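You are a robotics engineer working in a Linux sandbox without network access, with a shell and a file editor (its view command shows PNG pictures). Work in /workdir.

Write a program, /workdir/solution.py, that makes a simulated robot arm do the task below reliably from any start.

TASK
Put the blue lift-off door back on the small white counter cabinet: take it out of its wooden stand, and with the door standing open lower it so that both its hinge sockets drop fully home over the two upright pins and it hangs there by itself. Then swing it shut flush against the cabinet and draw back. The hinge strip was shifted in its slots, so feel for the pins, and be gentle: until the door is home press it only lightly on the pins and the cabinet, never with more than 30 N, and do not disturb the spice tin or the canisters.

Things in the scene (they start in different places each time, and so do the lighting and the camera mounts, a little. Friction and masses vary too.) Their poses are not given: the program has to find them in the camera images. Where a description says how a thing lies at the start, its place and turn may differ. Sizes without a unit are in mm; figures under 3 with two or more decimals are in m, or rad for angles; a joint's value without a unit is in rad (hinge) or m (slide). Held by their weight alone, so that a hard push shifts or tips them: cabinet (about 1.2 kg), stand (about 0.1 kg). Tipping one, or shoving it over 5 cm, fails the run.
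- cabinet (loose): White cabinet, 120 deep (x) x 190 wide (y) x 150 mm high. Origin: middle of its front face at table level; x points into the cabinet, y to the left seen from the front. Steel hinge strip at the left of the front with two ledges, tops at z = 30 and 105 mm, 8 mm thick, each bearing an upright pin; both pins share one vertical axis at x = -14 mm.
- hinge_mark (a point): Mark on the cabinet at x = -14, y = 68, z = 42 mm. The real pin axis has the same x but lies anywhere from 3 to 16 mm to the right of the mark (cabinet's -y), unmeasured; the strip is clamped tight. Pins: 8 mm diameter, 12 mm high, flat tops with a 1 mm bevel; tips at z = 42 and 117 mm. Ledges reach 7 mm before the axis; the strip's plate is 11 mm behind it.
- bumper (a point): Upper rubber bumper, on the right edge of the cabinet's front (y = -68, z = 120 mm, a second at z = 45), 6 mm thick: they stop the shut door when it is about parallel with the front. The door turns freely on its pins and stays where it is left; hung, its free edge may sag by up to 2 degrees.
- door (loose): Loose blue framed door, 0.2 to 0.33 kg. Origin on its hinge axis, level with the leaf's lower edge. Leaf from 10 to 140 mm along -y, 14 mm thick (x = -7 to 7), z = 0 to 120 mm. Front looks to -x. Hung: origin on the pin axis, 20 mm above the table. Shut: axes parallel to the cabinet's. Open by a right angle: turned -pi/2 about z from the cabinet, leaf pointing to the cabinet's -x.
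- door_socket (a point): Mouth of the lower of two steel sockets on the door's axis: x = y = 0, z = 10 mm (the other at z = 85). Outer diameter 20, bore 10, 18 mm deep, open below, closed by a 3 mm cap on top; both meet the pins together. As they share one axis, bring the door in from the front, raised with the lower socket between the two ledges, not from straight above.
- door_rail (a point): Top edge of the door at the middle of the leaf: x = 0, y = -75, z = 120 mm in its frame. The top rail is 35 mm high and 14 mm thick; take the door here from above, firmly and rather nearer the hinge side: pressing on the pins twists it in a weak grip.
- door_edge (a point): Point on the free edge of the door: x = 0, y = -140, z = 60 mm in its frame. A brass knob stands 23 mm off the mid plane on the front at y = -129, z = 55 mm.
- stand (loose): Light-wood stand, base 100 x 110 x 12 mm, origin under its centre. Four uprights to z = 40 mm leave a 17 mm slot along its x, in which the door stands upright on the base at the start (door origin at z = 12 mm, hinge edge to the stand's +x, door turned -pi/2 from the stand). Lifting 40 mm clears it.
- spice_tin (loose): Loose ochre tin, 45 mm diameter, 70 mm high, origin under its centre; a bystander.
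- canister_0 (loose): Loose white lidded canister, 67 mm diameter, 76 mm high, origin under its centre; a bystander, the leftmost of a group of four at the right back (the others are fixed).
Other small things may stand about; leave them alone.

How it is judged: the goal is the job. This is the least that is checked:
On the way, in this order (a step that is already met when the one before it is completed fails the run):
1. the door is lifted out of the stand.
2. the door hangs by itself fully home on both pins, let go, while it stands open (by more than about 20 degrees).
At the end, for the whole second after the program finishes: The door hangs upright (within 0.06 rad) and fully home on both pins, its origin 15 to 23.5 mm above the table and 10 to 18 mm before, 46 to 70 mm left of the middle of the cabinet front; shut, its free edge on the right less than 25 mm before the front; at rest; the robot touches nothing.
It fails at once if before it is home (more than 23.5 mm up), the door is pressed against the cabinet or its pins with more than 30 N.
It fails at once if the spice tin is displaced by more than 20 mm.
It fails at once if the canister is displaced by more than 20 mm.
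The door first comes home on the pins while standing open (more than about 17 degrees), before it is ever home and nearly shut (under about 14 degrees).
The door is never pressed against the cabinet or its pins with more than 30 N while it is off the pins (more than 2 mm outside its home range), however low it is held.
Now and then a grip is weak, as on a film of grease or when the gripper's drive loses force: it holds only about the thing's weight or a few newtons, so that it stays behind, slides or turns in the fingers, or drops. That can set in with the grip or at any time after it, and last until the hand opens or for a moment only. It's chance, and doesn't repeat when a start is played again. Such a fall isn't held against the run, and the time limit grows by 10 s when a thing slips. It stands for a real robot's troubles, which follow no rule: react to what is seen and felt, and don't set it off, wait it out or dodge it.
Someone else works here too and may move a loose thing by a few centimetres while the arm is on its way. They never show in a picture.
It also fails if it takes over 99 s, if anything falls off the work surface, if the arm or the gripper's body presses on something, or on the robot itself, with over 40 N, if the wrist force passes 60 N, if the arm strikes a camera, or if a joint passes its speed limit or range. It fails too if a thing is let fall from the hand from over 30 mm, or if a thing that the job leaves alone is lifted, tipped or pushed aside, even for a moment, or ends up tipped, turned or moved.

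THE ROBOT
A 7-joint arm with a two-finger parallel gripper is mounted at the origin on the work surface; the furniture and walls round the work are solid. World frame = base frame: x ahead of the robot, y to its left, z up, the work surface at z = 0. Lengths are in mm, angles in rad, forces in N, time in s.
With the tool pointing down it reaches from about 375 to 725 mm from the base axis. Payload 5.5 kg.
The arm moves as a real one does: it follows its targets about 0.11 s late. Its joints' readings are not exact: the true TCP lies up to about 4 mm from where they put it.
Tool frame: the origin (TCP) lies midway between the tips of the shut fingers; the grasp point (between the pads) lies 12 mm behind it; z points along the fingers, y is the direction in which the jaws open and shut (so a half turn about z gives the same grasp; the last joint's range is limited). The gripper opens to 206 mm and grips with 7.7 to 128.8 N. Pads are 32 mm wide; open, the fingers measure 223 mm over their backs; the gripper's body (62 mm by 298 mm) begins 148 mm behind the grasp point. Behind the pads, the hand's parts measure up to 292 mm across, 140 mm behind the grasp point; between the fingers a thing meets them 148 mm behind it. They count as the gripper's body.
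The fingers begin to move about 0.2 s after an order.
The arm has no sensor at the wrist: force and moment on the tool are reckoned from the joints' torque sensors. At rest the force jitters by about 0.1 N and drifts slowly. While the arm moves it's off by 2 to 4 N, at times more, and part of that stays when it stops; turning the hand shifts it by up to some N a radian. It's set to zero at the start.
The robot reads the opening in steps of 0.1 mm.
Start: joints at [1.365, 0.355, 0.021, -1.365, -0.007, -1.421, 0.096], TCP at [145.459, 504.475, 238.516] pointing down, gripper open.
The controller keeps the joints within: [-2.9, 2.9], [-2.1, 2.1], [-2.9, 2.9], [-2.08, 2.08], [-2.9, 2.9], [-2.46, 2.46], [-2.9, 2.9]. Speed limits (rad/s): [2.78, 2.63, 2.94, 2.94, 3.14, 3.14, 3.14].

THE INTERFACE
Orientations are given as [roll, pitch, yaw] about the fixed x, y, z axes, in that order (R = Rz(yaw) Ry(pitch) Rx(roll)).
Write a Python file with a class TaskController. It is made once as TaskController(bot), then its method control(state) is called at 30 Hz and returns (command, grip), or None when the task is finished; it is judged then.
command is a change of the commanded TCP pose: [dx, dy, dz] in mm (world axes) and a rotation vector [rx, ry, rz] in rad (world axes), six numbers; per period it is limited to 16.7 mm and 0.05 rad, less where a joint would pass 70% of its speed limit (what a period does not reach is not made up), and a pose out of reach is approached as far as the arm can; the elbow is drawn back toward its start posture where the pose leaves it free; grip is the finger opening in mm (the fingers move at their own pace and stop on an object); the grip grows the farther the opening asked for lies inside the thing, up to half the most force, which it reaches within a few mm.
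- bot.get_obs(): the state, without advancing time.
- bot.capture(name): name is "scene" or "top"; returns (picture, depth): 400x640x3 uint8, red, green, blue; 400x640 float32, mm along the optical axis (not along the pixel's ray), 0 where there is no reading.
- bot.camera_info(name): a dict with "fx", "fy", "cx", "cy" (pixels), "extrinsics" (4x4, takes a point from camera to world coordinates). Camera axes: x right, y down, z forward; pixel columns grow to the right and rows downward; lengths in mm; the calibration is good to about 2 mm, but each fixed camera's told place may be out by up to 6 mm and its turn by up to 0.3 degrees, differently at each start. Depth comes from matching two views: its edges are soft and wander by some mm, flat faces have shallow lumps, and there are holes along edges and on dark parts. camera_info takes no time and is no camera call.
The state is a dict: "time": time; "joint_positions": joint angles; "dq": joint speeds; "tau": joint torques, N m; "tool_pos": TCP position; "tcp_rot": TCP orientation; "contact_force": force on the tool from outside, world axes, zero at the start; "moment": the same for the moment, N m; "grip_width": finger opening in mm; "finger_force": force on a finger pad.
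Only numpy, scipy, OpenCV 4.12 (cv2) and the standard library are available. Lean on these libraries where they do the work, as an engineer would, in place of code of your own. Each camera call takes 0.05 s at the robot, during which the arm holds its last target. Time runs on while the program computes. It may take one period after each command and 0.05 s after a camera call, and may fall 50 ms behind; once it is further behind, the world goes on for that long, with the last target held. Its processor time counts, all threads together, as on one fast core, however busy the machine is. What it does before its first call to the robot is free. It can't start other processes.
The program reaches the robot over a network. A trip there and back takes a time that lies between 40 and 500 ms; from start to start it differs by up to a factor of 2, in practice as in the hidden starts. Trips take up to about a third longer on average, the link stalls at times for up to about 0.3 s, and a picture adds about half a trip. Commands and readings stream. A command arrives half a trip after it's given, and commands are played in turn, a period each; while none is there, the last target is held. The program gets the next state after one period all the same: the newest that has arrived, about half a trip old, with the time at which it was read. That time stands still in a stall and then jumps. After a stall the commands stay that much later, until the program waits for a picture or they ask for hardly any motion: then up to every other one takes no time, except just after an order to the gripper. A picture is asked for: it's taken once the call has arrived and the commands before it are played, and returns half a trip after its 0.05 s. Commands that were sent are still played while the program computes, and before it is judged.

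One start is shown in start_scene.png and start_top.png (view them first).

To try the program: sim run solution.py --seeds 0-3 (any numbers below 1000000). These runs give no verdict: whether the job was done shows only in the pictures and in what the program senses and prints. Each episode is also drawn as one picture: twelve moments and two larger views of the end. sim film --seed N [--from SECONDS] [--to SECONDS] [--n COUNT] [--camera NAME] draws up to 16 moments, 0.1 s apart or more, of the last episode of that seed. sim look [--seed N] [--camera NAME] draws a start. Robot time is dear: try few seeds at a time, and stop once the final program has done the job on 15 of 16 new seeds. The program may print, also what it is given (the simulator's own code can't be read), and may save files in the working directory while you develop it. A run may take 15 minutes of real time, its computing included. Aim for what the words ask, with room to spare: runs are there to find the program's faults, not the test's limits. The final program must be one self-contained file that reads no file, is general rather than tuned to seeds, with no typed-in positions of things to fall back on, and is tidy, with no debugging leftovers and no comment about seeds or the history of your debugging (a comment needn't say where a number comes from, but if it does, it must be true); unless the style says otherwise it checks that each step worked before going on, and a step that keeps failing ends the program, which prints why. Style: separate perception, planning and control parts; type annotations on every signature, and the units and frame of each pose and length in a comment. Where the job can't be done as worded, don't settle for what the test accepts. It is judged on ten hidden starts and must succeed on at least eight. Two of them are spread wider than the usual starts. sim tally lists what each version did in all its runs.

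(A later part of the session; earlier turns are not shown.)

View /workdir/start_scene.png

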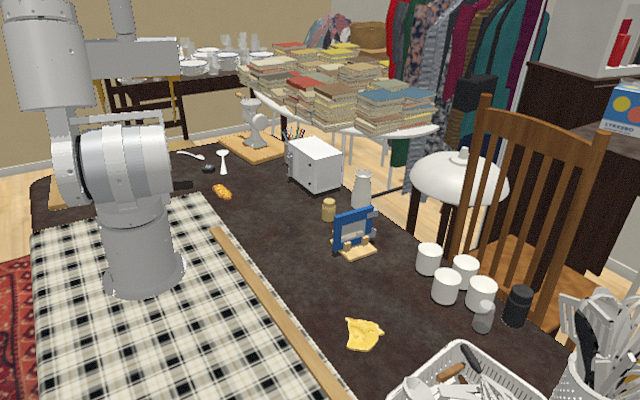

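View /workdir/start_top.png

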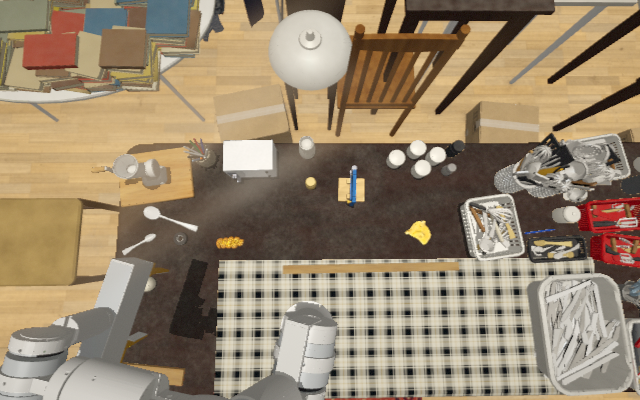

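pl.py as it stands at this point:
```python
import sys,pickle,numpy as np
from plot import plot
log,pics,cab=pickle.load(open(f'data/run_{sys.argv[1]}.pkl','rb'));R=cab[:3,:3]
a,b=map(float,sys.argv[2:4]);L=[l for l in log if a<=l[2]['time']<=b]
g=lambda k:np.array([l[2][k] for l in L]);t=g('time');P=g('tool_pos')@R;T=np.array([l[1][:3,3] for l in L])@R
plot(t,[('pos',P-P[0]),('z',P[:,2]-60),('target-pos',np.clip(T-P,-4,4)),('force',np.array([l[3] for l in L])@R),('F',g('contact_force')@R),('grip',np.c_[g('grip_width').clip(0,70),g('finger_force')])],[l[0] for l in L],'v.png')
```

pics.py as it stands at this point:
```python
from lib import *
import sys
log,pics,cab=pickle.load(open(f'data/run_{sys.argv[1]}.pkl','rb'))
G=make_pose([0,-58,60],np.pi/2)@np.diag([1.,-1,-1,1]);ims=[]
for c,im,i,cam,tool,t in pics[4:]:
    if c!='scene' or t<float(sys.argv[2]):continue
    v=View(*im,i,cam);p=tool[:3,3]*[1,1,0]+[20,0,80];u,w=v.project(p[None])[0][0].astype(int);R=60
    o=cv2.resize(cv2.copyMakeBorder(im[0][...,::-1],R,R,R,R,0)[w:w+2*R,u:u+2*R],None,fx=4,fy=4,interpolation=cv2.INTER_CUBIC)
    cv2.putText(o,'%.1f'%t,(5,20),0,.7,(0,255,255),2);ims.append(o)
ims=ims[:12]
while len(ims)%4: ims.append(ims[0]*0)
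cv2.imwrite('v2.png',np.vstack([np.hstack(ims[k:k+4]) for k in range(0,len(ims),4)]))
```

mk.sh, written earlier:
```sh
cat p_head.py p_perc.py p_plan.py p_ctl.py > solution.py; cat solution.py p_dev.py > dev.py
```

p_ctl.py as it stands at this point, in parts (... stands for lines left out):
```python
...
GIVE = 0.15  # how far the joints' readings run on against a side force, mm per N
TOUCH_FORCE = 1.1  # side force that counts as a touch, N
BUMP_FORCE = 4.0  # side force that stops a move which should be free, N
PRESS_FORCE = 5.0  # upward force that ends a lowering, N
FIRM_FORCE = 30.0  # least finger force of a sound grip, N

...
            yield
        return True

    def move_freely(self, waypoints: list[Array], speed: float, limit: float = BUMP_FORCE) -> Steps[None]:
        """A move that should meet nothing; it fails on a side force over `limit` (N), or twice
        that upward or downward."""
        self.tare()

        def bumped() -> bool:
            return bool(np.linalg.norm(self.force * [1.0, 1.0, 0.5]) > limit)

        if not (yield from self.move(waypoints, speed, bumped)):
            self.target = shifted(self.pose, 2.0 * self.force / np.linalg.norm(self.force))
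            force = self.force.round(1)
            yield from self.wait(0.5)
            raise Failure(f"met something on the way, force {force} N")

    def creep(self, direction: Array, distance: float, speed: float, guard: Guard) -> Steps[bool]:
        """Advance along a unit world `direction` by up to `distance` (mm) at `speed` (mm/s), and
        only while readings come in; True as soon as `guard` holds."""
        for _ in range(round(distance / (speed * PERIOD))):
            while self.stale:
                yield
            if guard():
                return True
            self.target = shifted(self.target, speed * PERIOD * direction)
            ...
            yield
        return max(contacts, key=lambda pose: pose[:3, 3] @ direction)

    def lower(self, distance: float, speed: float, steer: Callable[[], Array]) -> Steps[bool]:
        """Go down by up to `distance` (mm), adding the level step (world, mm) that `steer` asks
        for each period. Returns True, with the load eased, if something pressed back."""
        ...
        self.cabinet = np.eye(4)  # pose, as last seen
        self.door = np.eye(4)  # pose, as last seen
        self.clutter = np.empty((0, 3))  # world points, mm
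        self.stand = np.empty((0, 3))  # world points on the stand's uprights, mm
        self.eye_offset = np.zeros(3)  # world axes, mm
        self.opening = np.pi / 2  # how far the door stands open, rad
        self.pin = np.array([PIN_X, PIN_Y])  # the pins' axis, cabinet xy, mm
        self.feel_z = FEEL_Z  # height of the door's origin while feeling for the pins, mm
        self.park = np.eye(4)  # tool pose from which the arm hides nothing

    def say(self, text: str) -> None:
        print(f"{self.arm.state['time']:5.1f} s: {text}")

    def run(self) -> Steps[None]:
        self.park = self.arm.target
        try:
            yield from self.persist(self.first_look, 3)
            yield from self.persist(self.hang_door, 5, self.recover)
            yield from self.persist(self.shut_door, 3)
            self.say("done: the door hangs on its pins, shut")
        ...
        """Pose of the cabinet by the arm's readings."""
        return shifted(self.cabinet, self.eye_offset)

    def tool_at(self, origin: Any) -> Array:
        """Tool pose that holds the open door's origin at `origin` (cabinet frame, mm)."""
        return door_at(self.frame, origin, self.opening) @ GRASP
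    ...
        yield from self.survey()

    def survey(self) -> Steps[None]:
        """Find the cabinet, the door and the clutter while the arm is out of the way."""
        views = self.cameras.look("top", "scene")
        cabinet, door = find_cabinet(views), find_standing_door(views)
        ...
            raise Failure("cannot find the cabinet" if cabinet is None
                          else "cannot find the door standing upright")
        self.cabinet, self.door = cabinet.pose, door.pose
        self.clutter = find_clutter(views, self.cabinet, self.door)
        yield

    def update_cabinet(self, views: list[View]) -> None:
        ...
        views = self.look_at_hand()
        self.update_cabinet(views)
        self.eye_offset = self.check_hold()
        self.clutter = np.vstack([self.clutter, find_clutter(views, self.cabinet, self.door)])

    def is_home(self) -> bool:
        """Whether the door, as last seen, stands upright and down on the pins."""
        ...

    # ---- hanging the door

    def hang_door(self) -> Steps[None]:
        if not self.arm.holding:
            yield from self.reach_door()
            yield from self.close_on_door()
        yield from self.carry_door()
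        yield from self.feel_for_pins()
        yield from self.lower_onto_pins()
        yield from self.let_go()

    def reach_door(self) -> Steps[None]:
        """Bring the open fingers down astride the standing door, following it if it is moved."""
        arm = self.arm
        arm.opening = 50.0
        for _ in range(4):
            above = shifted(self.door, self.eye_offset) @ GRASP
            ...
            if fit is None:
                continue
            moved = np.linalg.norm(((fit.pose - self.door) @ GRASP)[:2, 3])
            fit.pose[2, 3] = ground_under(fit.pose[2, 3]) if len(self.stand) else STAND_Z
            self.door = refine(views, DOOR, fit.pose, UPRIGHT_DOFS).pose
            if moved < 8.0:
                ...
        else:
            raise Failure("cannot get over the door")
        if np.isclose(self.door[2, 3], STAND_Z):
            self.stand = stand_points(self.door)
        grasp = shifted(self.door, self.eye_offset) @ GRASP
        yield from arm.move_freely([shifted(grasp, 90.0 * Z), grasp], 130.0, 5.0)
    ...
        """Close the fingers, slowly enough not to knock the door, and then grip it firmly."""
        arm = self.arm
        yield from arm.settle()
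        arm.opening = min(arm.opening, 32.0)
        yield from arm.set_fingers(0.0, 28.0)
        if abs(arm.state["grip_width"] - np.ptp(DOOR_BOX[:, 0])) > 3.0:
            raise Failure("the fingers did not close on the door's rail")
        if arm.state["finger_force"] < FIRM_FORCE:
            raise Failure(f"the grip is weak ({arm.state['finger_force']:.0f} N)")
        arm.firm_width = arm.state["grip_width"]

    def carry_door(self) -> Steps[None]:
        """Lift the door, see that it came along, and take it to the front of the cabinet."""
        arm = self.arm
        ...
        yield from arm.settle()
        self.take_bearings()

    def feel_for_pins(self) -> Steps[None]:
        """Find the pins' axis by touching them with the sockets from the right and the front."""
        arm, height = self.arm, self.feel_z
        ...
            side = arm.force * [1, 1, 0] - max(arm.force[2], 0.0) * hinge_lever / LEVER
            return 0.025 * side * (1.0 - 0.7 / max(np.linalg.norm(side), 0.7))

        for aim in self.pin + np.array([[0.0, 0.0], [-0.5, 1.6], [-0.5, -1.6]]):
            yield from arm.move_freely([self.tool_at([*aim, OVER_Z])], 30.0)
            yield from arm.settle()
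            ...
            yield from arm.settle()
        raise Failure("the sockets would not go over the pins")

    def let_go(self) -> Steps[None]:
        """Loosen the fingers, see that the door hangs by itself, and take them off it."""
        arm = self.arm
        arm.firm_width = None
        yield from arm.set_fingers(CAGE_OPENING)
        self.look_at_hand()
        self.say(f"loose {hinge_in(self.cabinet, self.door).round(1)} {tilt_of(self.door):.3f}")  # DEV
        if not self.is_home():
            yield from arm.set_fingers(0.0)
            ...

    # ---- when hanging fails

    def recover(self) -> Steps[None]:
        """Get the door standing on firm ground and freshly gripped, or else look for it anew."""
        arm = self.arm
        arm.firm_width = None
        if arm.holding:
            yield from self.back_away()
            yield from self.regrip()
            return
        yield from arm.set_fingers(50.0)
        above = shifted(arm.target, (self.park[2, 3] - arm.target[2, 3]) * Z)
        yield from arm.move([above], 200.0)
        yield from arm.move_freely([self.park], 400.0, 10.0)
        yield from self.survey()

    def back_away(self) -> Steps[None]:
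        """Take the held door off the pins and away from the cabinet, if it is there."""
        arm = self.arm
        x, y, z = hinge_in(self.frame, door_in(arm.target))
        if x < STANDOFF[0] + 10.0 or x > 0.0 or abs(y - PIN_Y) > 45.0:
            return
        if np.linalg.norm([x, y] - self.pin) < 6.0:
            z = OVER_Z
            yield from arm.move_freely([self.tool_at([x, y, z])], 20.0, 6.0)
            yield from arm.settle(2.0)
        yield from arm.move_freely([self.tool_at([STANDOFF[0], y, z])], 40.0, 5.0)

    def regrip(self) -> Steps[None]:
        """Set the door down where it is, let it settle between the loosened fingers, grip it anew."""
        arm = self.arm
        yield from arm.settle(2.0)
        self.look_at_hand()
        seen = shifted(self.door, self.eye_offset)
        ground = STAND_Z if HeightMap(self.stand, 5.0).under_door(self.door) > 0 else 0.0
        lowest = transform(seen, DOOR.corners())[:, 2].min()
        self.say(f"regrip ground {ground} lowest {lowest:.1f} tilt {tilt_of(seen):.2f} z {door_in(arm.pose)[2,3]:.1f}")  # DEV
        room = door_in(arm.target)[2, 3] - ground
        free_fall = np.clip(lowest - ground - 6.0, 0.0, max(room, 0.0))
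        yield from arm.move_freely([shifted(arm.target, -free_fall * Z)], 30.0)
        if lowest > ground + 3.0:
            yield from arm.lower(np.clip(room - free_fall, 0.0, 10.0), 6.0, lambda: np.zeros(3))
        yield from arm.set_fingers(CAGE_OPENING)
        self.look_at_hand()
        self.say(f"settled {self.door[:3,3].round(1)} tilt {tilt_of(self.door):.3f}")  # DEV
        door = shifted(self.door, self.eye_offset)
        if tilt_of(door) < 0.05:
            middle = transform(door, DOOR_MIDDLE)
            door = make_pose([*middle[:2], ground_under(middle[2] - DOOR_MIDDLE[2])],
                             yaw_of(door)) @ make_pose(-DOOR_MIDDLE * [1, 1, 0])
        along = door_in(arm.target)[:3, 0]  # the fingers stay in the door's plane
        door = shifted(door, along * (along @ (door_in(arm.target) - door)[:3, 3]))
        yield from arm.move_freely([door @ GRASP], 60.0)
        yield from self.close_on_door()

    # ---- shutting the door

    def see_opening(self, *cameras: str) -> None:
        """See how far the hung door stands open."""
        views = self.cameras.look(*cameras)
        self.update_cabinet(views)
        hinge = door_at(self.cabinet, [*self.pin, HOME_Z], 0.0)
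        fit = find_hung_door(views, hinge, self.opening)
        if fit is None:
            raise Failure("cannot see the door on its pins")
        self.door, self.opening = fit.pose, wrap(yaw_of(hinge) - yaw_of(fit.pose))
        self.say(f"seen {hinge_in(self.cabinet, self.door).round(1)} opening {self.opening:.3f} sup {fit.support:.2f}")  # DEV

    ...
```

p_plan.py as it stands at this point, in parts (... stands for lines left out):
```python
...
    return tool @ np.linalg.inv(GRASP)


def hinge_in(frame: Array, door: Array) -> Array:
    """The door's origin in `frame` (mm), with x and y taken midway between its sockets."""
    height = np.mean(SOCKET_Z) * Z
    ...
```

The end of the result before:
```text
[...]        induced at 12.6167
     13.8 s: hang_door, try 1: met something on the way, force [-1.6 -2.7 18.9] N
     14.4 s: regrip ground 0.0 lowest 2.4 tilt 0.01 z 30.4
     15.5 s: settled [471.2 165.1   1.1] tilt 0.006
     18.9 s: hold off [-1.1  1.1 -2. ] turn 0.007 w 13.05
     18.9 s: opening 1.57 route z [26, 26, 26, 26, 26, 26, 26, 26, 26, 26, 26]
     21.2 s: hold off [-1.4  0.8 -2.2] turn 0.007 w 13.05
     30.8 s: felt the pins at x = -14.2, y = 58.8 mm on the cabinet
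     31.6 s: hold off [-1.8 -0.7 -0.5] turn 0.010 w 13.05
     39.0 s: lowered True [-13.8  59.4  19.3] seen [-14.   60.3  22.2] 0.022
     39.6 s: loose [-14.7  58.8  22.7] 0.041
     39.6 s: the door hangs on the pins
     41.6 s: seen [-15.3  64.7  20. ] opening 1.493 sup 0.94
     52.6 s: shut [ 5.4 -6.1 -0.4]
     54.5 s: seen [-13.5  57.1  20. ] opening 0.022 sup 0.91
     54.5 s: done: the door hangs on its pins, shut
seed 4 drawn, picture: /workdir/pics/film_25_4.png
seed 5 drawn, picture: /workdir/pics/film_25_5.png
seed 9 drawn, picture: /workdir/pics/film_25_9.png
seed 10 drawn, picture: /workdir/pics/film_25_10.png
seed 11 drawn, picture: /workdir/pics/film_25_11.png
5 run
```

```bash
cd /workdir; python3 pl.py 332.75 26 40; cp v.png v1.png; python3 pl.py 320.14 7 27; python3 pics.py 320.14 0
```

View /workdir/v1.png

View /workdir/v.png

View /workdir/v2.png

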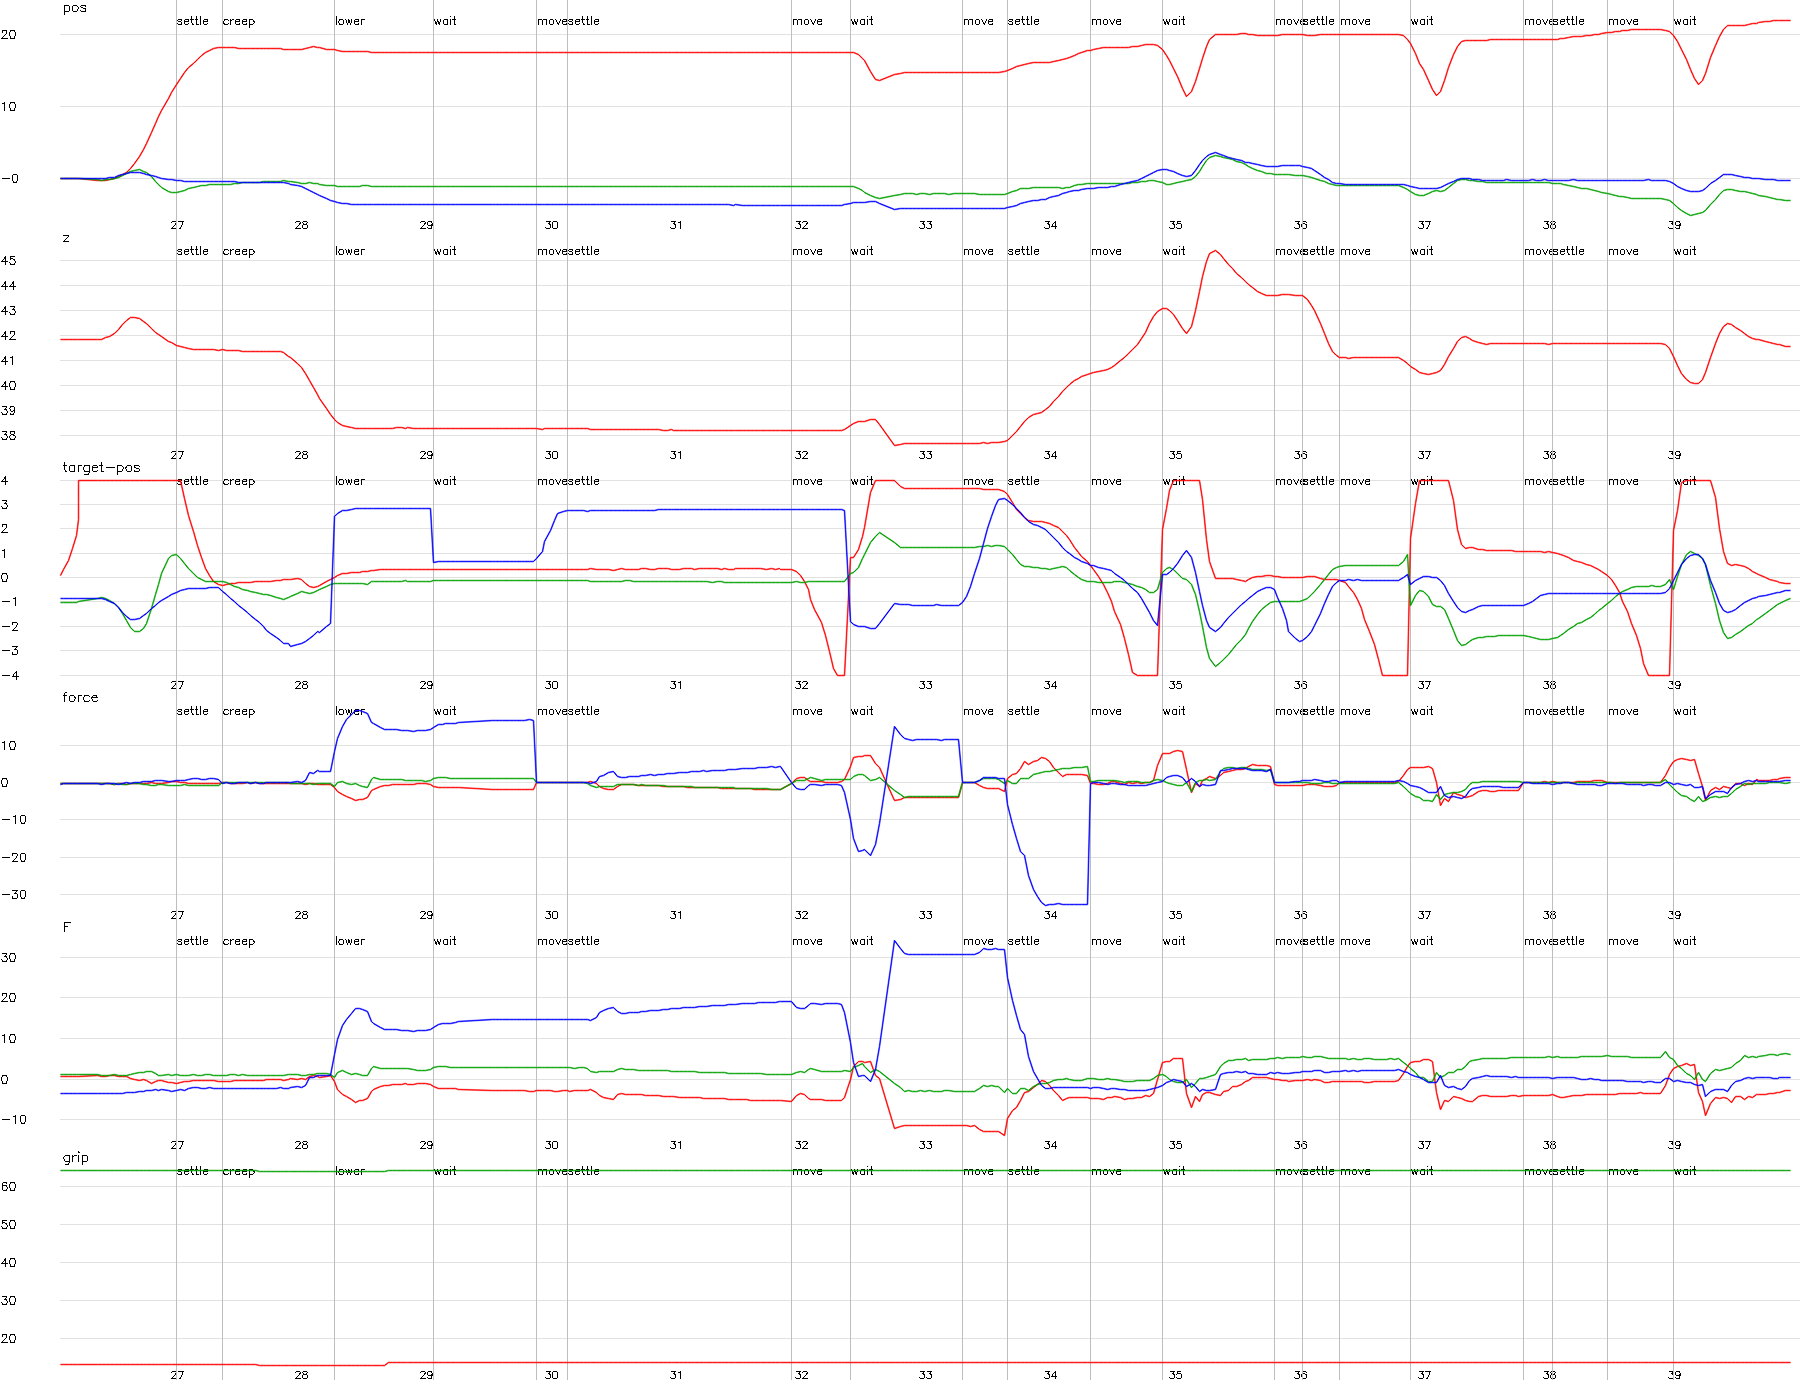

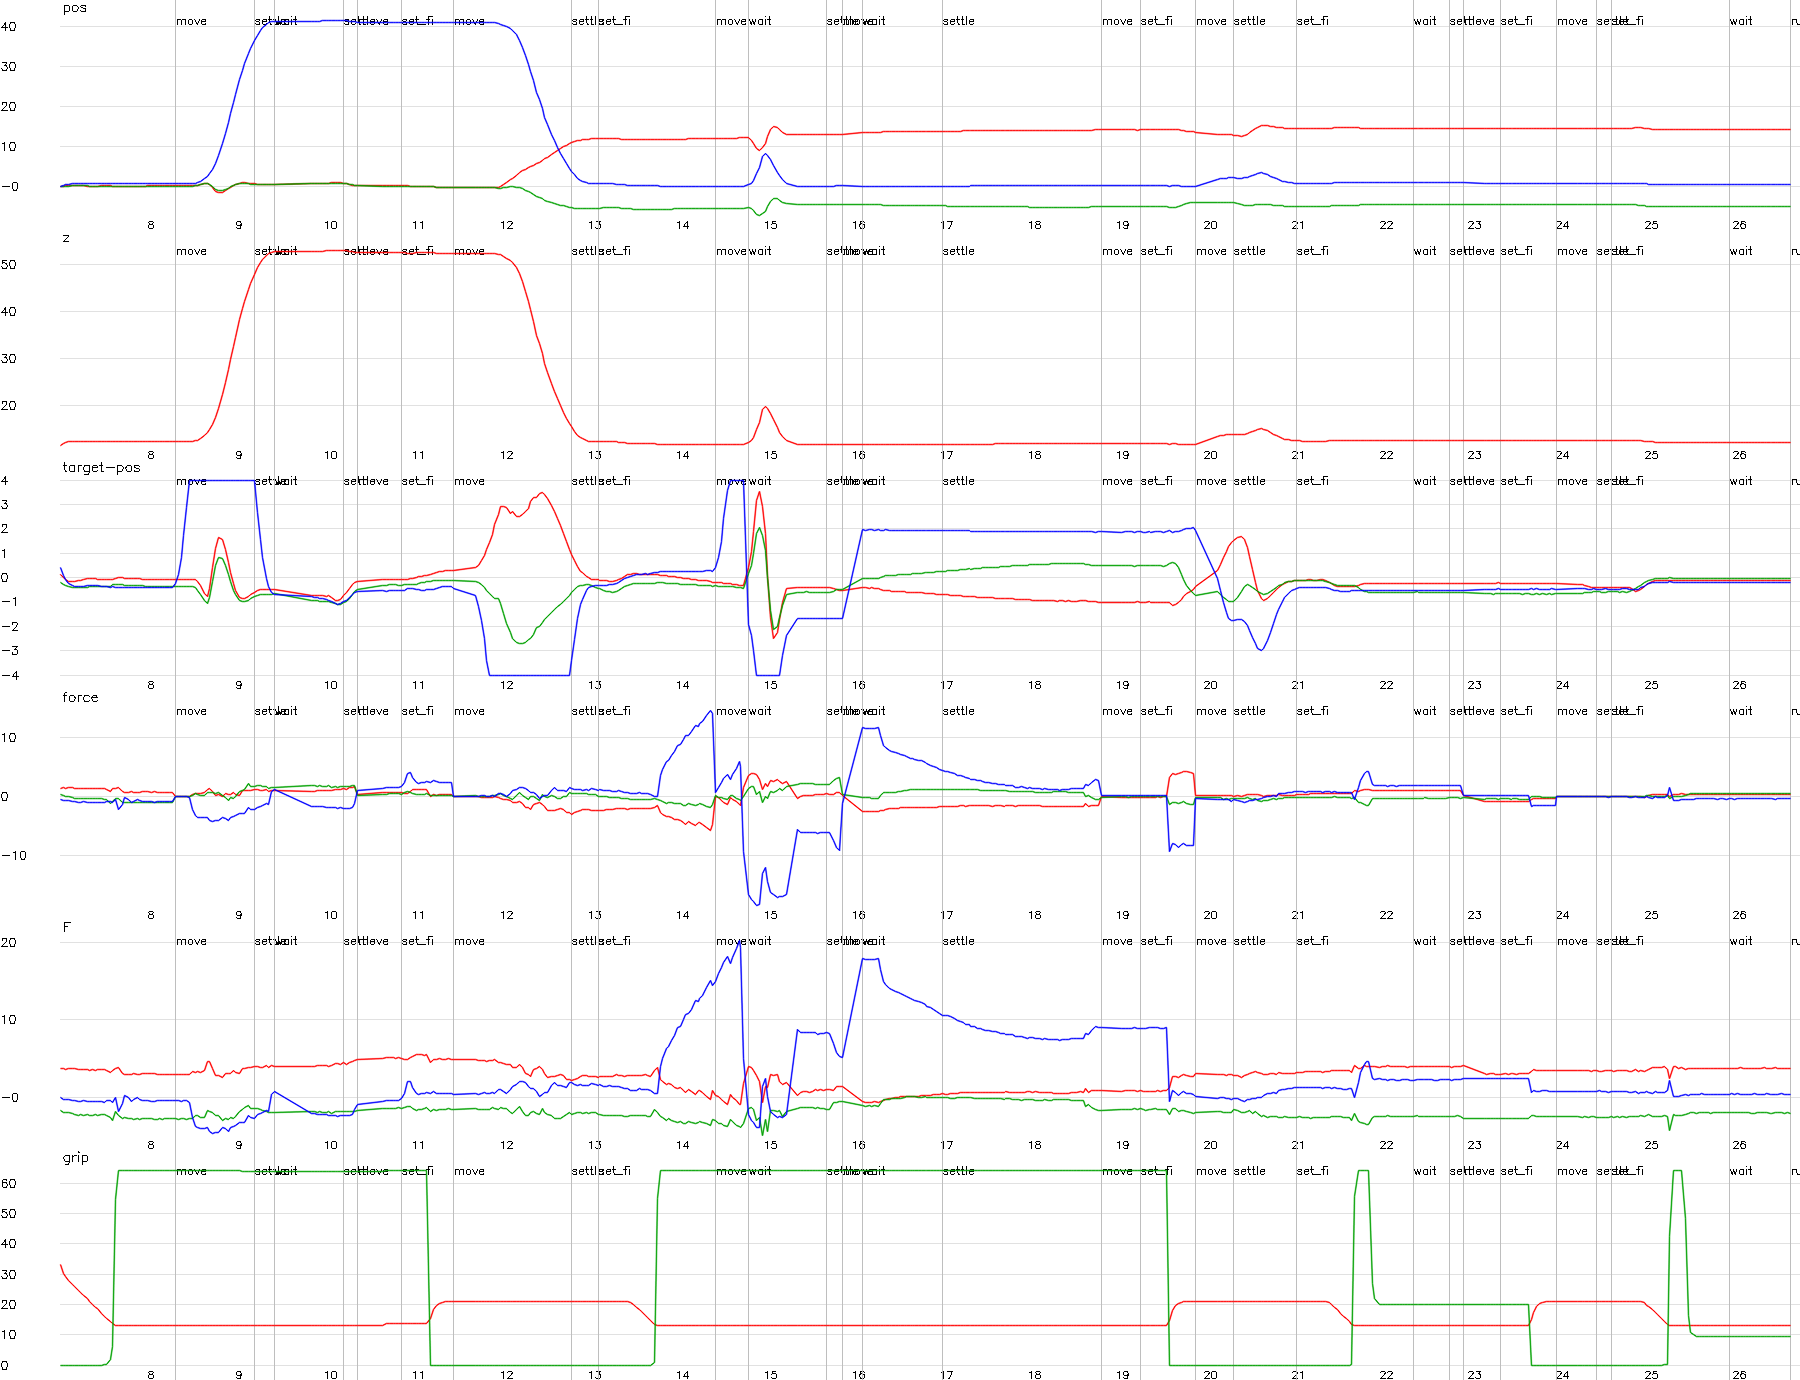

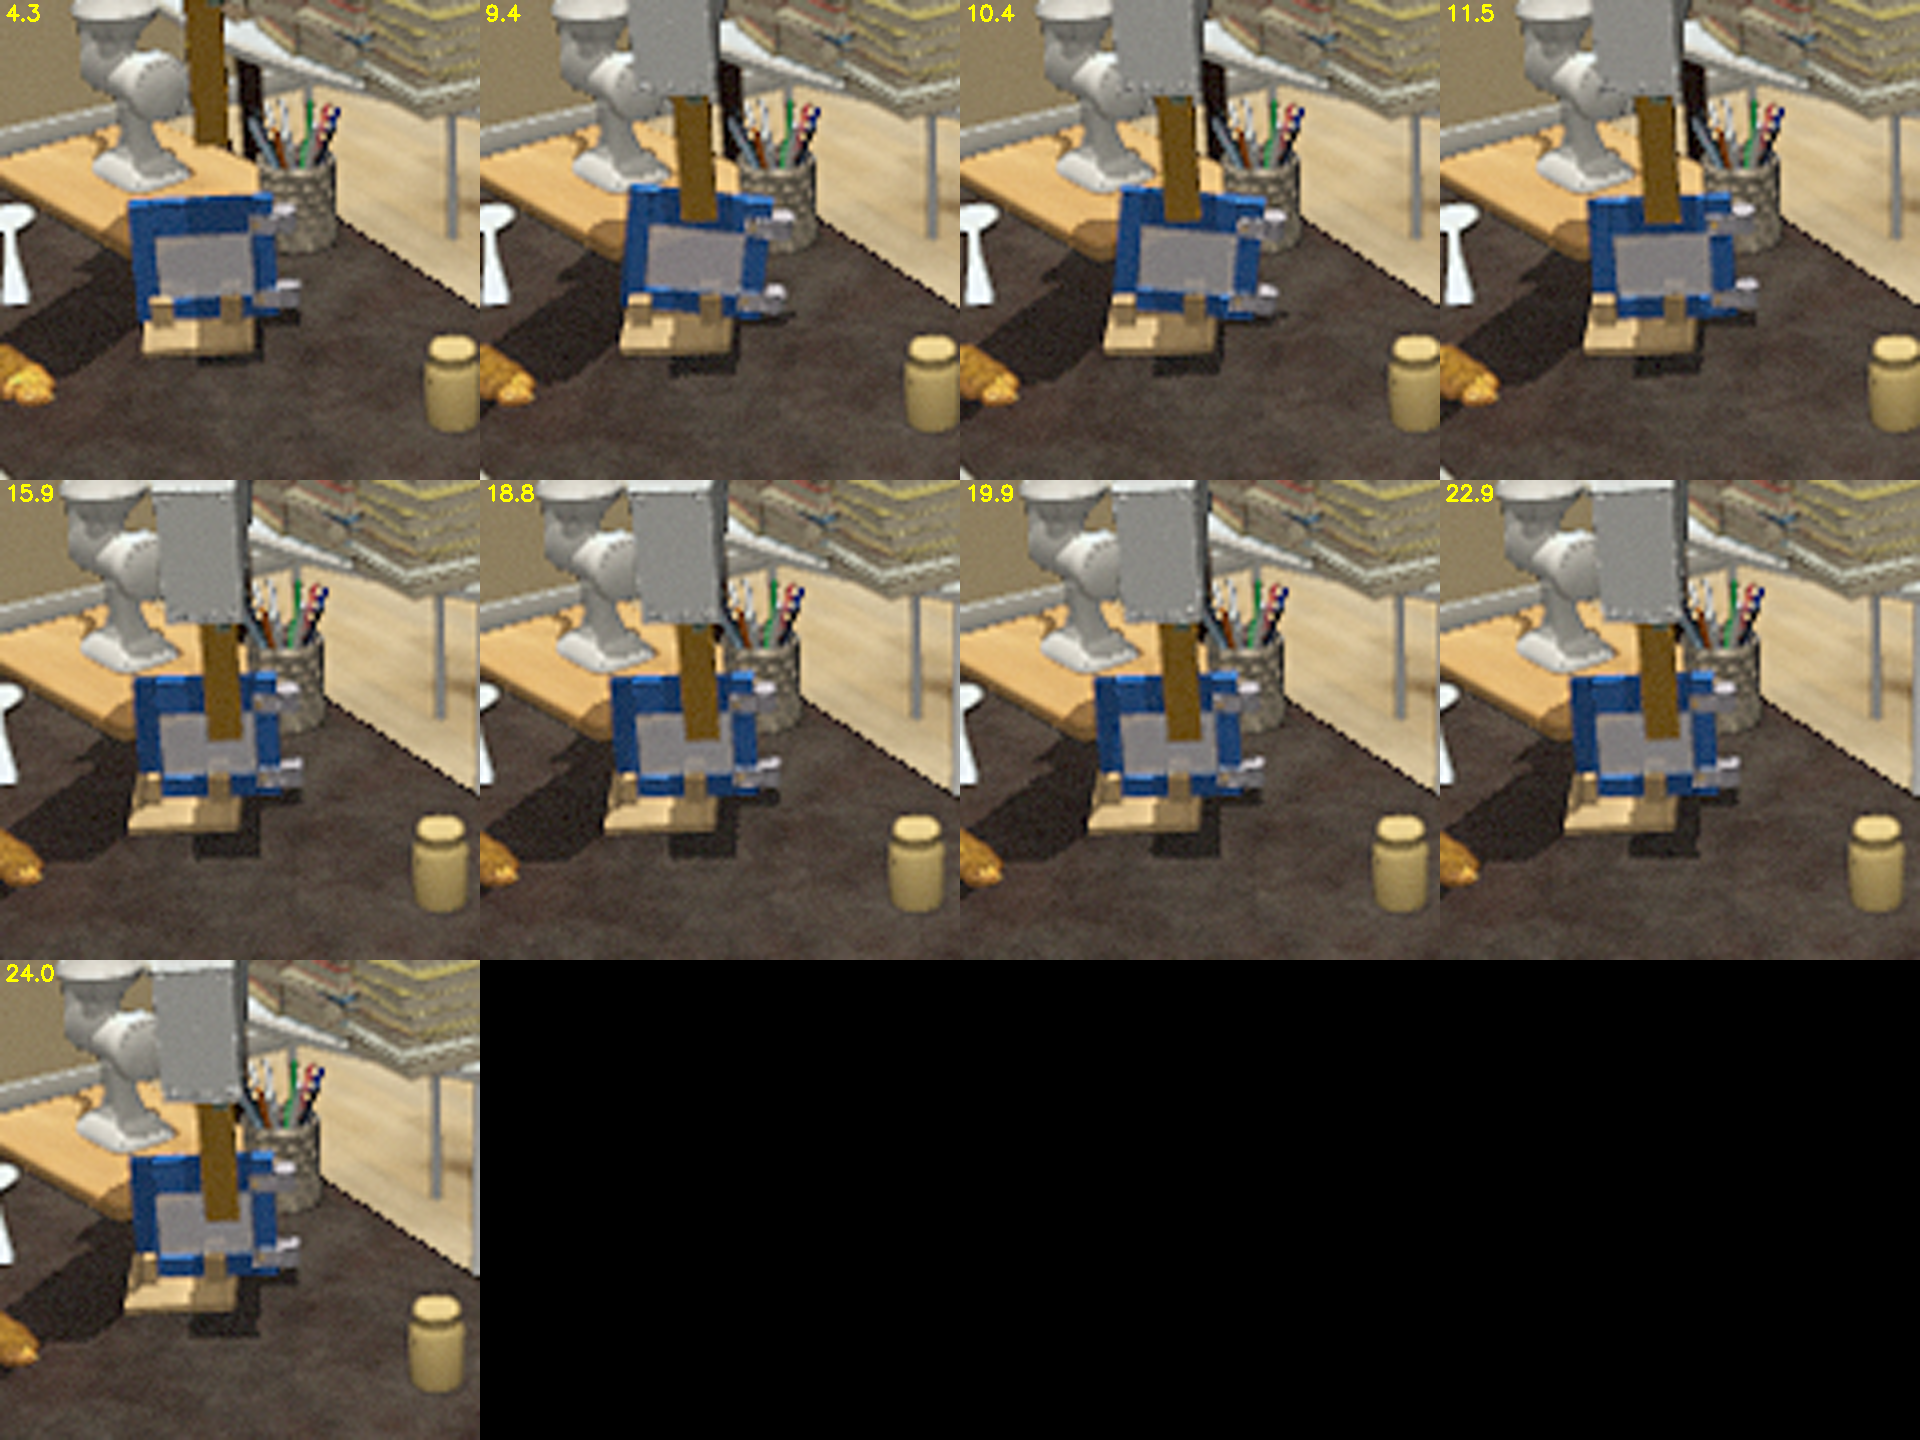

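```bash
cd /workdir; python3 - <<'E'
s=open('p_ctl.py').read()
def R(a,b):
    global s
    assert a in s,a
    s=s.replace(a,b)
def B(a,b,new):
    global s
    i=s.index(a);j=s.index(b,i);s=s[:i]+new+s[j:]
B('    def move_freely','    def creep','''    def move_freely(self, waypoints: list[Array], speed: float, limit: float = BUMP_FORCE) -> Steps[None]:
        """A move that should meet nothing. It fails on a side force over `limit` (N), or a vertical
        one over BUMP_LIFT, unless that load was there already."""
        def load() -> Array:
            return np.array([np.linalg.norm(self.loads[-1][:2]), abs(self.loads[-1][2])])

        allowed = np.maximum([limit, BUMP_LIFT], load() + [2.5, 7.0])
        if not (yield from self.move(waypoints, speed, lambda: bool(np.any(load() > allowed)))):
            force = self.loads[-1]
            self.target = shifted(self.pose, 2.0 * force / np.linalg.norm(force))
            raise Failure(f"met something on the way, force {force.round(1)} N")

''')
R("PRESS_FORCE =","BUMP_LIFT = 12.0  # the same for a vertical force, N\nPRESS_FORCE =")
R('''            while self.stale:
                yield
''','''            backlog = 0  # periods by which a stalled link has delayed the commands
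            while self.stale or backlog > 0:
                backlog += 1 if self.stale else -1
                if guard():
                    return True
                yield
''')
B('    def lower(','class Job','''    def lower(self, distance: float, speed: float, steer: Optional[Callable[[], Array]] = None) -> Steps[bool]:
        """Go down by up to `distance` (mm), adding the level step (world, mm) that `steer` asks
        for each period. Stops and returns True if something presses back."""
        self.tare()

        def pressed() -> bool:
            if abs(self.force[2]) < 2.0:
                self.zero[2] += 0.04 * self.force[2]
            if steer is not None and not self.stale:
                self.target = shifted(self.target, steer())
            return bool(self.force[2] > PRESS_FORCE)

        if not (yield from self.creep(-Z, distance, speed, pressed)):
            return False
        self.target = shifted(self.target, (self.pose[2, 3] + 3.0 - self.target[2, 3]) * Z)
        yield from self.wait(0.25)  # the brief upward order brakes the joints
        self.target = shifted(self.target, -2.5 * Z)
        return True

    def set_fingers(self, opening: float) -> Steps[None]:
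        """Order a finger opening (mm) and wait until the fingers have stopped."""
        self.opening = opening
        until = self.state["time"] + 0.6
        widths = deque([self.state["grip_width"]], maxlen=4)
        while self.state["time"] < until or np.ptp(widths) > 0.3:
            yield
            widths.append(self.state["grip_width"])


''')
R("        self.park = np.eye(4)  # tool pose from which the arm hides nothing\n","        self.slot: Optional[Array] = None  # pose of the door in the stand\n")
R("        self.park = self.arm.target\n","")
R("        self.stand = np.empty((0, 3))  # world points on the stand's uprights, mm\n","")
R("self.hang_door, 5,","self.hang_door, 8,")
R("self.clutter = find_clutter(views, self.cabinet, self.door)\n        yield","self.clutter = np.vstack([self.clutter, find_clutter(views, self.cabinet, self.door)])\n        yield")
R("while the arm is out of the way.","with both cameras.")
R("if len(self.stand) else STAND_Z","if self.slot is not None else STAND_Z")
R("self.stand = stand_points(self.door)","self.slot = self.door")
R('''    def tool_at(''','''    @property
    def obstacles(self) -> Array:
        """World points (mm) on the clutter and the stand."""
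        return self.clutter if self.slot is None else np.vstack([self.clutter, stand_points(self.slot)])

    def tool_at(''')
B('    def hang_door','    def reach_door','''    def hang_door(self) -> Steps[None]:
        if not self.is_home():
            if not self.arm.holding:
                yield from self.reach_door()
                yield from self.close_on_door()
            yield from self.lift_door()
            yield from self.carry_door()
            self.take_bearings()
            yield from self.feel_for_pins()
            yield from self.lower_onto_pins()
        yield from self.let_go()

''')
R('''        arm.opening = min(arm.opening, 32.0)
        yield from arm.set_fingers(0.0, 28.0)
''','''        for opening in np.arange(min(arm.opening, 32.0), 8.0, -28.0 * PERIOD):
            arm.opening = opening
            yield
        arm.target = shifted(arm.target, 2.0 * Z)  # or the stiff arm may press the door down
        yield from arm.set_fingers(0.0)
''')
B('    def carry_door','    def feel_for_pins','''    def lift_door(self) -> Steps[None]:
        """Lift the door clear of what it stands in, and see that it came along."""
        arm = self.arm
        start = door_in(arm.target)
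        rise = max(HeightMap(self.obstacles, 10.0).under_door(start) - lowest_of(start), 0.0) + 12.0
        yield from arm.move_freely([shifted(arm.target, min(rise, 45.0) * Z)], 70.0, 6.0)
        yield from arm.settle(2.0)
        self.take_bearings()

    def carry_door(self, sag: float = 0.0) -> Steps[None]:
        """Take the door to the front of the cabinet, higher by the `sag` (mm) it has in the hand."""
        arm = self.arm
        self.opening = choose_opening(self.cabinet, self.obstacles)
        goal = door_at(self.frame, STANDOFF, self.opening)
        route = plan_carry(door_in(arm.target), goal, self.frame, self.obstacles) + [goal]
        self.say(f"opening {self.opening:.2f} route z {[int(p[2,3]) for p in route[::4]]}")  # DEV
        tools = [shifted(door, sag * Z) @ GRASP for door in route]
        yield from arm.move_freely(tools[:1], 120.0, 6.0)
        yield from arm.move_freely(tools[1:], 220.0, 6.0)
        yield from arm.settle()

''')
B('        for aim in self.pin +','    def let_go','''        stopped = np.inf  # height of the door's origin at the end of the try before, mm
        for aim in self.pin + np.array([[0.0, 0.0], [-0.5, 1.4], [-0.5, -1.4]]):
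            yield from arm.move_freely([self.tool_at([*aim, OVER_Z])], 30.0)
            yield from arm.settle()
            pressed = yield from arm.lower(OVER_Z - HOME_Z + 5.0, 3.5, steer)
            self.look_at_hand()
            self.say(f"lowered {pressed} {hinge_in(self.frame, door_in(arm.pose)).round(1)} seen {hinge_in(self.cabinet, self.door).round(1)} {tilt_of(self.door):.3f}")  # DEV
            self.check_hold()
            height = door_in(arm.pose)[2, 3]
            if pressed and self.is_home() and (height < HOME_Z + 2.8 or abs(height - stopped) < 0.7):
                return
            stopped = height
            yield from arm.move([shifted(arm.target, (OVER_Z - height) * Z)], 25.0)
            yield from arm.settle()
        raise Failure("the sockets would not go over the pins")

''')
R('''        yield from arm.set_fingers(CAGE_OPENING)
        self.look_at_hand()
        self.say(f"loose''','''        if not arm.holding:
            return
        yield from arm.set_fingers(CAGE_OPENING)
        self.look_at_hand()
        self.say(f"loose''')
B('    def recover','    # ---- shutting','''    def recover(self) -> Steps[None]:
        """Get a fresh grip on the door where it now rests, or else look for it anew."""
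        arm = self.arm
        arm.firm_width = None
        if not arm.holding:
            yield from arm.set_fingers(50.0)
            yield from arm.move([shifted(arm.target, (HOVER_Z + 40.0 - arm.target[2, 3]) * Z)], 200.0)
            yield from arm.settle(4.0)
            yield from self.survey()
            return
        self.update_cabinet(self.look_at_hand())
        if self.is_home():
            yield from arm.set_fingers(CAGE_OPENING)
            yield from self.close_on_door()
            yield from arm.lower(PIN_HEIGHT, 3.5)
            self.look_at_hand()
            return
        yield from self.back_away()
        yield from self.set_down()
        yield from self.regrip()

    def back_away(self) -> Steps[None]:
        """Take the held door off the pins and away from the cabinet, if it is there."""
        arm = self.arm
        x, y, z = hinge_in(self.cabinet, self.door)
        if x < STANDOFF[0] + 20.0 or x > 10.0 or abs(y - PIN_Y) > 60.0:
            return
        over_pins = z > HOME_Z - 4.0 and np.linalg.norm([x, y] - self.pin) < 9.0
        rise = max(OVER_Z - z, 6.0) if over_pins else 6.0
        yield from arm.move([shifted(arm.target, rise * Z)], 20.0)
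        yield from arm.wait(0.5)
        yield from arm.move_freely([shifted(arm.target, (STANDOFF[0] - x) * self.cabinet[:3, 0])], 40.0, 5.0)
        yield from arm.settle(2.0)
        self.look_at_hand()

    def set_down(self) -> Steps[None]:
        """Bring the held door to just above the stand's base or a bare place on the work surface,
        unless it rests on something already."""
        arm = self.arm
        ground = HeightMap(self.obstacles, 12.0).under_door(self.door)
        if self.slot is not None and is_in_slot(self.door, self.slot):
            ground = STAND_Z
        elif ground > 0.0:
            if lowest_of(self.door) < ground + 4.0:
                return
            yield from self.carry_door(max(lowest_of(door_in(arm.pose)) - lowest_of(self.door), 0.0))
            self.look_at_hand()
            ground = 0.0
        gap = lowest_of(self.door) - ground
        self.say(f"set down ground {ground} gap {gap:.1f} tilt {tilt_of(self.door):.2f} z {door_in(arm.pose)[2,3]:.1f}")  # DEV
        if gap > 7.0:
            yield from arm.move_freely([shifted(arm.target, (5.0 - gap) * Z)], 30.0)
            yield from arm.settle(2.0)

    def regrip(self) -> Steps[None]:
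        """Let the door settle between the loosened fingers, and grip it anew at the right place."""
        arm = self.arm
        yield from arm.set_fingers(CAGE_OPENING)
        self.look_at_hand()
        self.say(f"settled {self.door[:3,3].round(1)} tilt {tilt_of(self.door):.3f}")  # DEV
        yield from arm.move_freely([regrasp(shifted(self.door, self.eye_offset), arm.target)], 60.0)
        yield from self.close_on_door()

''')
open('p_ctl.py','w').write(s)
s=open('p_plan.py').read()
R('''def hinge_in(''','''def lowest_of(door: Array) -> float:
    """Height (mm) of the lowest corner of a door at this pose."""
    return float(transform(door, DOOR.corners())[:, 2].min())


def is_in_slot(door: Array, slot: Array) -> bool:
    """Whether `door` is in or right above the stand, in which a door stands at pose `slot`."""
    ends = transform(np.linalg.inv(slot) @ door, grid(0, DOOR_BOX[:, 1], DOOR_MIDDLE[2]))
    return bool(np.all(np.abs(ends[:, 0]) < 9.0) and abs(ends[:, 1].mean() - DOOR_MIDDLE[1]) < 35.0)


def regrasp(door: Array, tool: Array) -> Array:
    """Tool pose that grasps a door seen at pose `door` between the fingers of a hand at `tool`.
    A door that looks nearly level is taken to stand flat on its lower edge."""
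    held = door_in(tool)
    middle = transform(door, DOOR_MIDDLE)
    middle -= held[:3, 0] * (held[:3, 0] @ (middle - held[:3, 3]))
    pose = shifted(door, middle - door[:3, 3])
    if tilt_of(door) < 0.05:
        height = ground_under(middle[2] - DOOR_MIDDLE[2]) + DOOR_MIDDLE[2]
        pose = make_pose([*middle[:2], height], yaw_of(held))
    return pose @ make_pose(-DOOR_MIDDLE) @ GRASP


def hinge_in(''')
open('p_plan.py','w').write(s)
E
sed -i "s/^SC=.*/SC={'345.72':('carry_door',0.75,.3,False),'320.14':('lift_door',0.75,.2,True),'317.74':('feel_for_pins',3.0,.25,True),'332.75':('lower_onto_pins',1.6,.25,True),'321.06':('carry_door',1.6,.6,True)}/" p_slip.py
sh mk.sh; cat dev.py p_slip.py > slip.py; sim run slip.py --seeds 4,5,9,10,11
```

```text
seed 4: stopped at 19.76 s: the force at the wrist passed 60 N (19.76 s, 1.09 s of it while the program computed)
  peaks (forces smoothed over 0.04 s; joint_speed as a share of its limit): {'wrist_N': 60.52, 'joint_speed': 0.31}
  printed:
    key 345.72
     10.7 s: hold off [-2.1 -1.3  1.9] turn 0.002 w 13.05
     10.7 s: opening 1.57 route z [52, 52, 52, 30, 26, 26, 26, 26, 26, 26, 26]
       induced at 11.8333
     12.2 s: hang_door, try 1: the grip gave way (opening 14.0 mm, 0 N)
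     12.6 s: set down ground 0.0 gap 6.3 tilt 0.14 z 53.2
     13.2 s: settled [ 590.6 -159.    23.1] tilt 0.133
     17.7 s: hold off [-11.1   0.    1.1] turn 0.127 w 13.05
     17.7 s: hang_door, try 2: the door has slid 1 mm and turned 0.13 rad in the hand
     18.4 s: set down ground 0.0 gap 25.4 tilt 0.01 z 37.5
seed 5: ran (58.62 s, 1.78 s of it while the program computed)
  peaks (forces smoothed over 0.04 s; joint_speed as a share of its limit): {'wrist_N': 8.13, 'joint_speed': 0.19}
  printed:
    key 320.14
      5.5 s: hang_door, try 1: met something on the way, force [ 4.2 -3.4  0.2] N
       induced at 13.6583
     14.0 s: hold off [-5.3  2.8 34.2] turn 0.111 w 13.05
     14.0 s: hang_door, try 2: the door has slid 34 mm and turned 0.11 rad in the hand
     14.7 s: set down ground 12.0 gap -6.6 tilt 0.21 z 52.7
     15.4 s: settled [610.9 256.8  13.3] tilt 0.005
     19.3 s: hold off [ 1.4 -1.3 -0.7] turn 0.001 w 13.05
     19.3 s: opening 1.57 route z [52, 52, 52, 27, 26, 26, 26, 26, 26, 26, 26]
     24.1 s: hold off [-1.6  2.7 -0.9] turn 0.002 w 13.05
     31.9 s: felt the pins at x = -13.9, y = 49.4 mm on the cabinet
     32.8 s: hold off [-1.7  0.9  0.3] turn 0.001 w 13.05
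     41.5 s: lowered True [-14.1  48.6  20.1] seen [-14.   49.6  21. ] 0.010
     41.5 s: hold off [-1.8  1.7 -0.3] turn 0.008 w 13.05
     42.4 s: loose [-13.6  49.6  21.8] 0.041
     42.4 s: the door hangs on the pins
     44.3 s: seen [-14.7  53.2  20. ] opening 1.519 sup 0.91
     54.5 s: shut [ 1.8 -6.1 -0.4]
     56.3 s: seen [-13.2  49.3  20. ] opening 0.016 sup 0.93
     56.3 s: done: the door hangs on its pins, shut
seed 9: ran (60.3 s, 1.67 s of it while the program computed)
  peaks (forces smoothed over 0.04 s; joint_speed as a share of its limit): {'wrist_N': 12.27, 'joint_speed': 0.22}; upsets: ['cabinet was moved 22 mm at 10.6 s']
  printed:
    key 317.74
      8.5 s: hold off [-0.6 -2.2  0. ] turn 0.018 w 13.05
      8.5 s: opening 1.57 route z [52, 52, 52, 52, 46, 25, 25, 25, 25, 25, 25]
     12.3 s: hold off [-0.4 -1.3  0.6] turn 0.005 w 13.05
       induced at 15.6583
     16.8 s: hang_door, try 1: the grip gave way (opening 13.7 mm, 64 N)
     20.6 s: set down ground 0.0 gap 5.1 tilt 0.16 z 32.6
     21.3 s: settled [ 4.075e+02 -4.300e+01 -1.000e-01] tilt 0.002
     25.2 s: hold off [-0.  -0.1 -0.5] turn 0.009 w 13.05
     25.2 s: opening 1.57 route z [26, 26, 26, 26, 26, 26, 26, 26, 26, 26, 26]
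     27.3 s: hold off [-0.6 -1.5 -0.1] turn 0.012 w 13.05
     35.7 s: felt the pins at x = -14.4, y = 52.8 mm on the cabinet
     36.7 s: hold off [-0.5 -1.5  0.1] turn 0.004 w 13.05
     44.7 s: lowered True [-14.1  52.5  19.8] seen [-14.5  52.7  20.2] 0.011
     44.7 s: hold off [-0.2 -1.7  0.4] turn 0.009 w 13.05
     45.4 s: loose [-14.5  52.8  20.5] 0.036
     45.4 s: the door hangs on the pins
     47.3 s: seen [-16.3  53.9  20. ] opening 1.528 sup 0.93
     56.2 s: shut [-3.3 -6.  -1. ]
     58.0 s: seen [-13.1  51.7  20. ] opening 0.030 sup 0.91
     58.0 s: done: the door hangs on its pins, shut
seed 10: ran (49.78 s, 1.32 s of it while the program computed)
  peaks (forces smoothed over 0.04 s; joint_speed as a share of its limit): {'wrist_N': 15.96, 'joint_speed': 0.32}
  printed:
    key 332.75
     11.2 s: hold off [-0.7  2.   1.5] turn 0.005 w 13.05
     11.2 s: opening 1.57 route z [52, 52, 52, 26, 26, 26, 26, 26, 26, 26, 26]
     16.8 s: hold off [ 0.4 -0.6 -0. ] turn 0.004 w 13.05
     25.9 s: felt the pins at x = -14.4, y = 54.4 mm on the cabinet
     26.9 s: hold off [ 0.9  0.9 -0.6] turn 0.000 w 13.05
       induced at 28.7667
     29.6 s: lowered True [-14.7  54.4  38.5] seen [-14.1  52.6  21.3] 0.031
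     29.6 s: hold off [ 0.1  1.2 19.5] turn 0.030 w 13.05
     29.6 s: hang_door, try 1: the door has slid 19 mm and turned 0.03 rad in the hand
     34.5 s: loose [-14.4  52.2  21.6] 0.026
     34.5 s: the door hangs on the pins
     36.5 s: seen [-15.2  54.9  20. ] opening 1.523 sup 0.94
     45.7 s: shut [-2.5 -6.1 -0.4]
     47.4 s: seen [-13.4  53.5  20. ] opening 0.007 sup 0.90
     47.4 s: done: the door hangs on its pins, shut
seed 11: ran (55.76 s, 1.35 s of it while the program computed)
  peaks (forces smoothed over 0.04 s; joint_speed as a share of its limit): {'wrist_N': 17.51, 'joint_speed': 0.3}
  printed:
    key 321.06
     10.0 s: hold off [-1.  -0.5  0.2] turn 0.012 w 13.05
     10.0 s: opening 1.57 route z [52, 52, 52, 52, 36, 26, 26, 26, 26, 26, 26]
       induced at 11.9583
     12.9 s: hang_door, try 1: met something on the way, force [ 1.4 -3.1 19.7] N
     13.3 s: set down ground 0.0 gap 2.2 tilt 0.01 z 29.0
     13.9 s: settled [478.9  71.    1.4] tilt 0.007
     17.6 s: hold off [-1.  0.  0.] turn 0.006 w 13.05
     17.6 s: opening 1.57 route z [26, 26, 26, 26, 26, 26, 26, 26, 26, 26, 26]
     19.9 s: hold off [-0.2  1.3 -1.5] turn 0.007 w 13.05
     29.6 s: felt the pins at x = -14.2, y = 58.1 mm on the cabinet
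     30.4 s: hold off [-0.7 -1.3  0.3] turn 0.009 w 13.05
     38.3 s: lowered True [-14.1  58.7  19.8] seen [-14.1  61.5  21.2] 0.020
     38.3 s: hold off [-0.7 -1.4  0. ] turn 0.018 w 13.05
     39.1 s: loose [-14.6  57.9  22.9] 0.050
     39.1 s: the door hangs on the pins
     41.0 s: seen [-15.2  64.3  20. ] opening 1.482 sup 0.93
     51.9 s: shut [ 4.2 -6.1 -0.4]
     53.5 s: seen [-13.5  57.1  20. ] opening 0.022 sup 0.91
     53.5 s: done: the door hangs on its pins, shut
seed 4 drawn, picture: /workdir/pics/film_30_4.png
seed 5 drawn, picture: /workdir/pics/film_30_5.png
seed 9 drawn, picture: /workdir/pics/film_30_9.png
seed 10 drawn, picture: /workdir/pics/film_30_10.png
seed 11 drawn, picture: /workdir/pics/film_30_11.png
5 run
```

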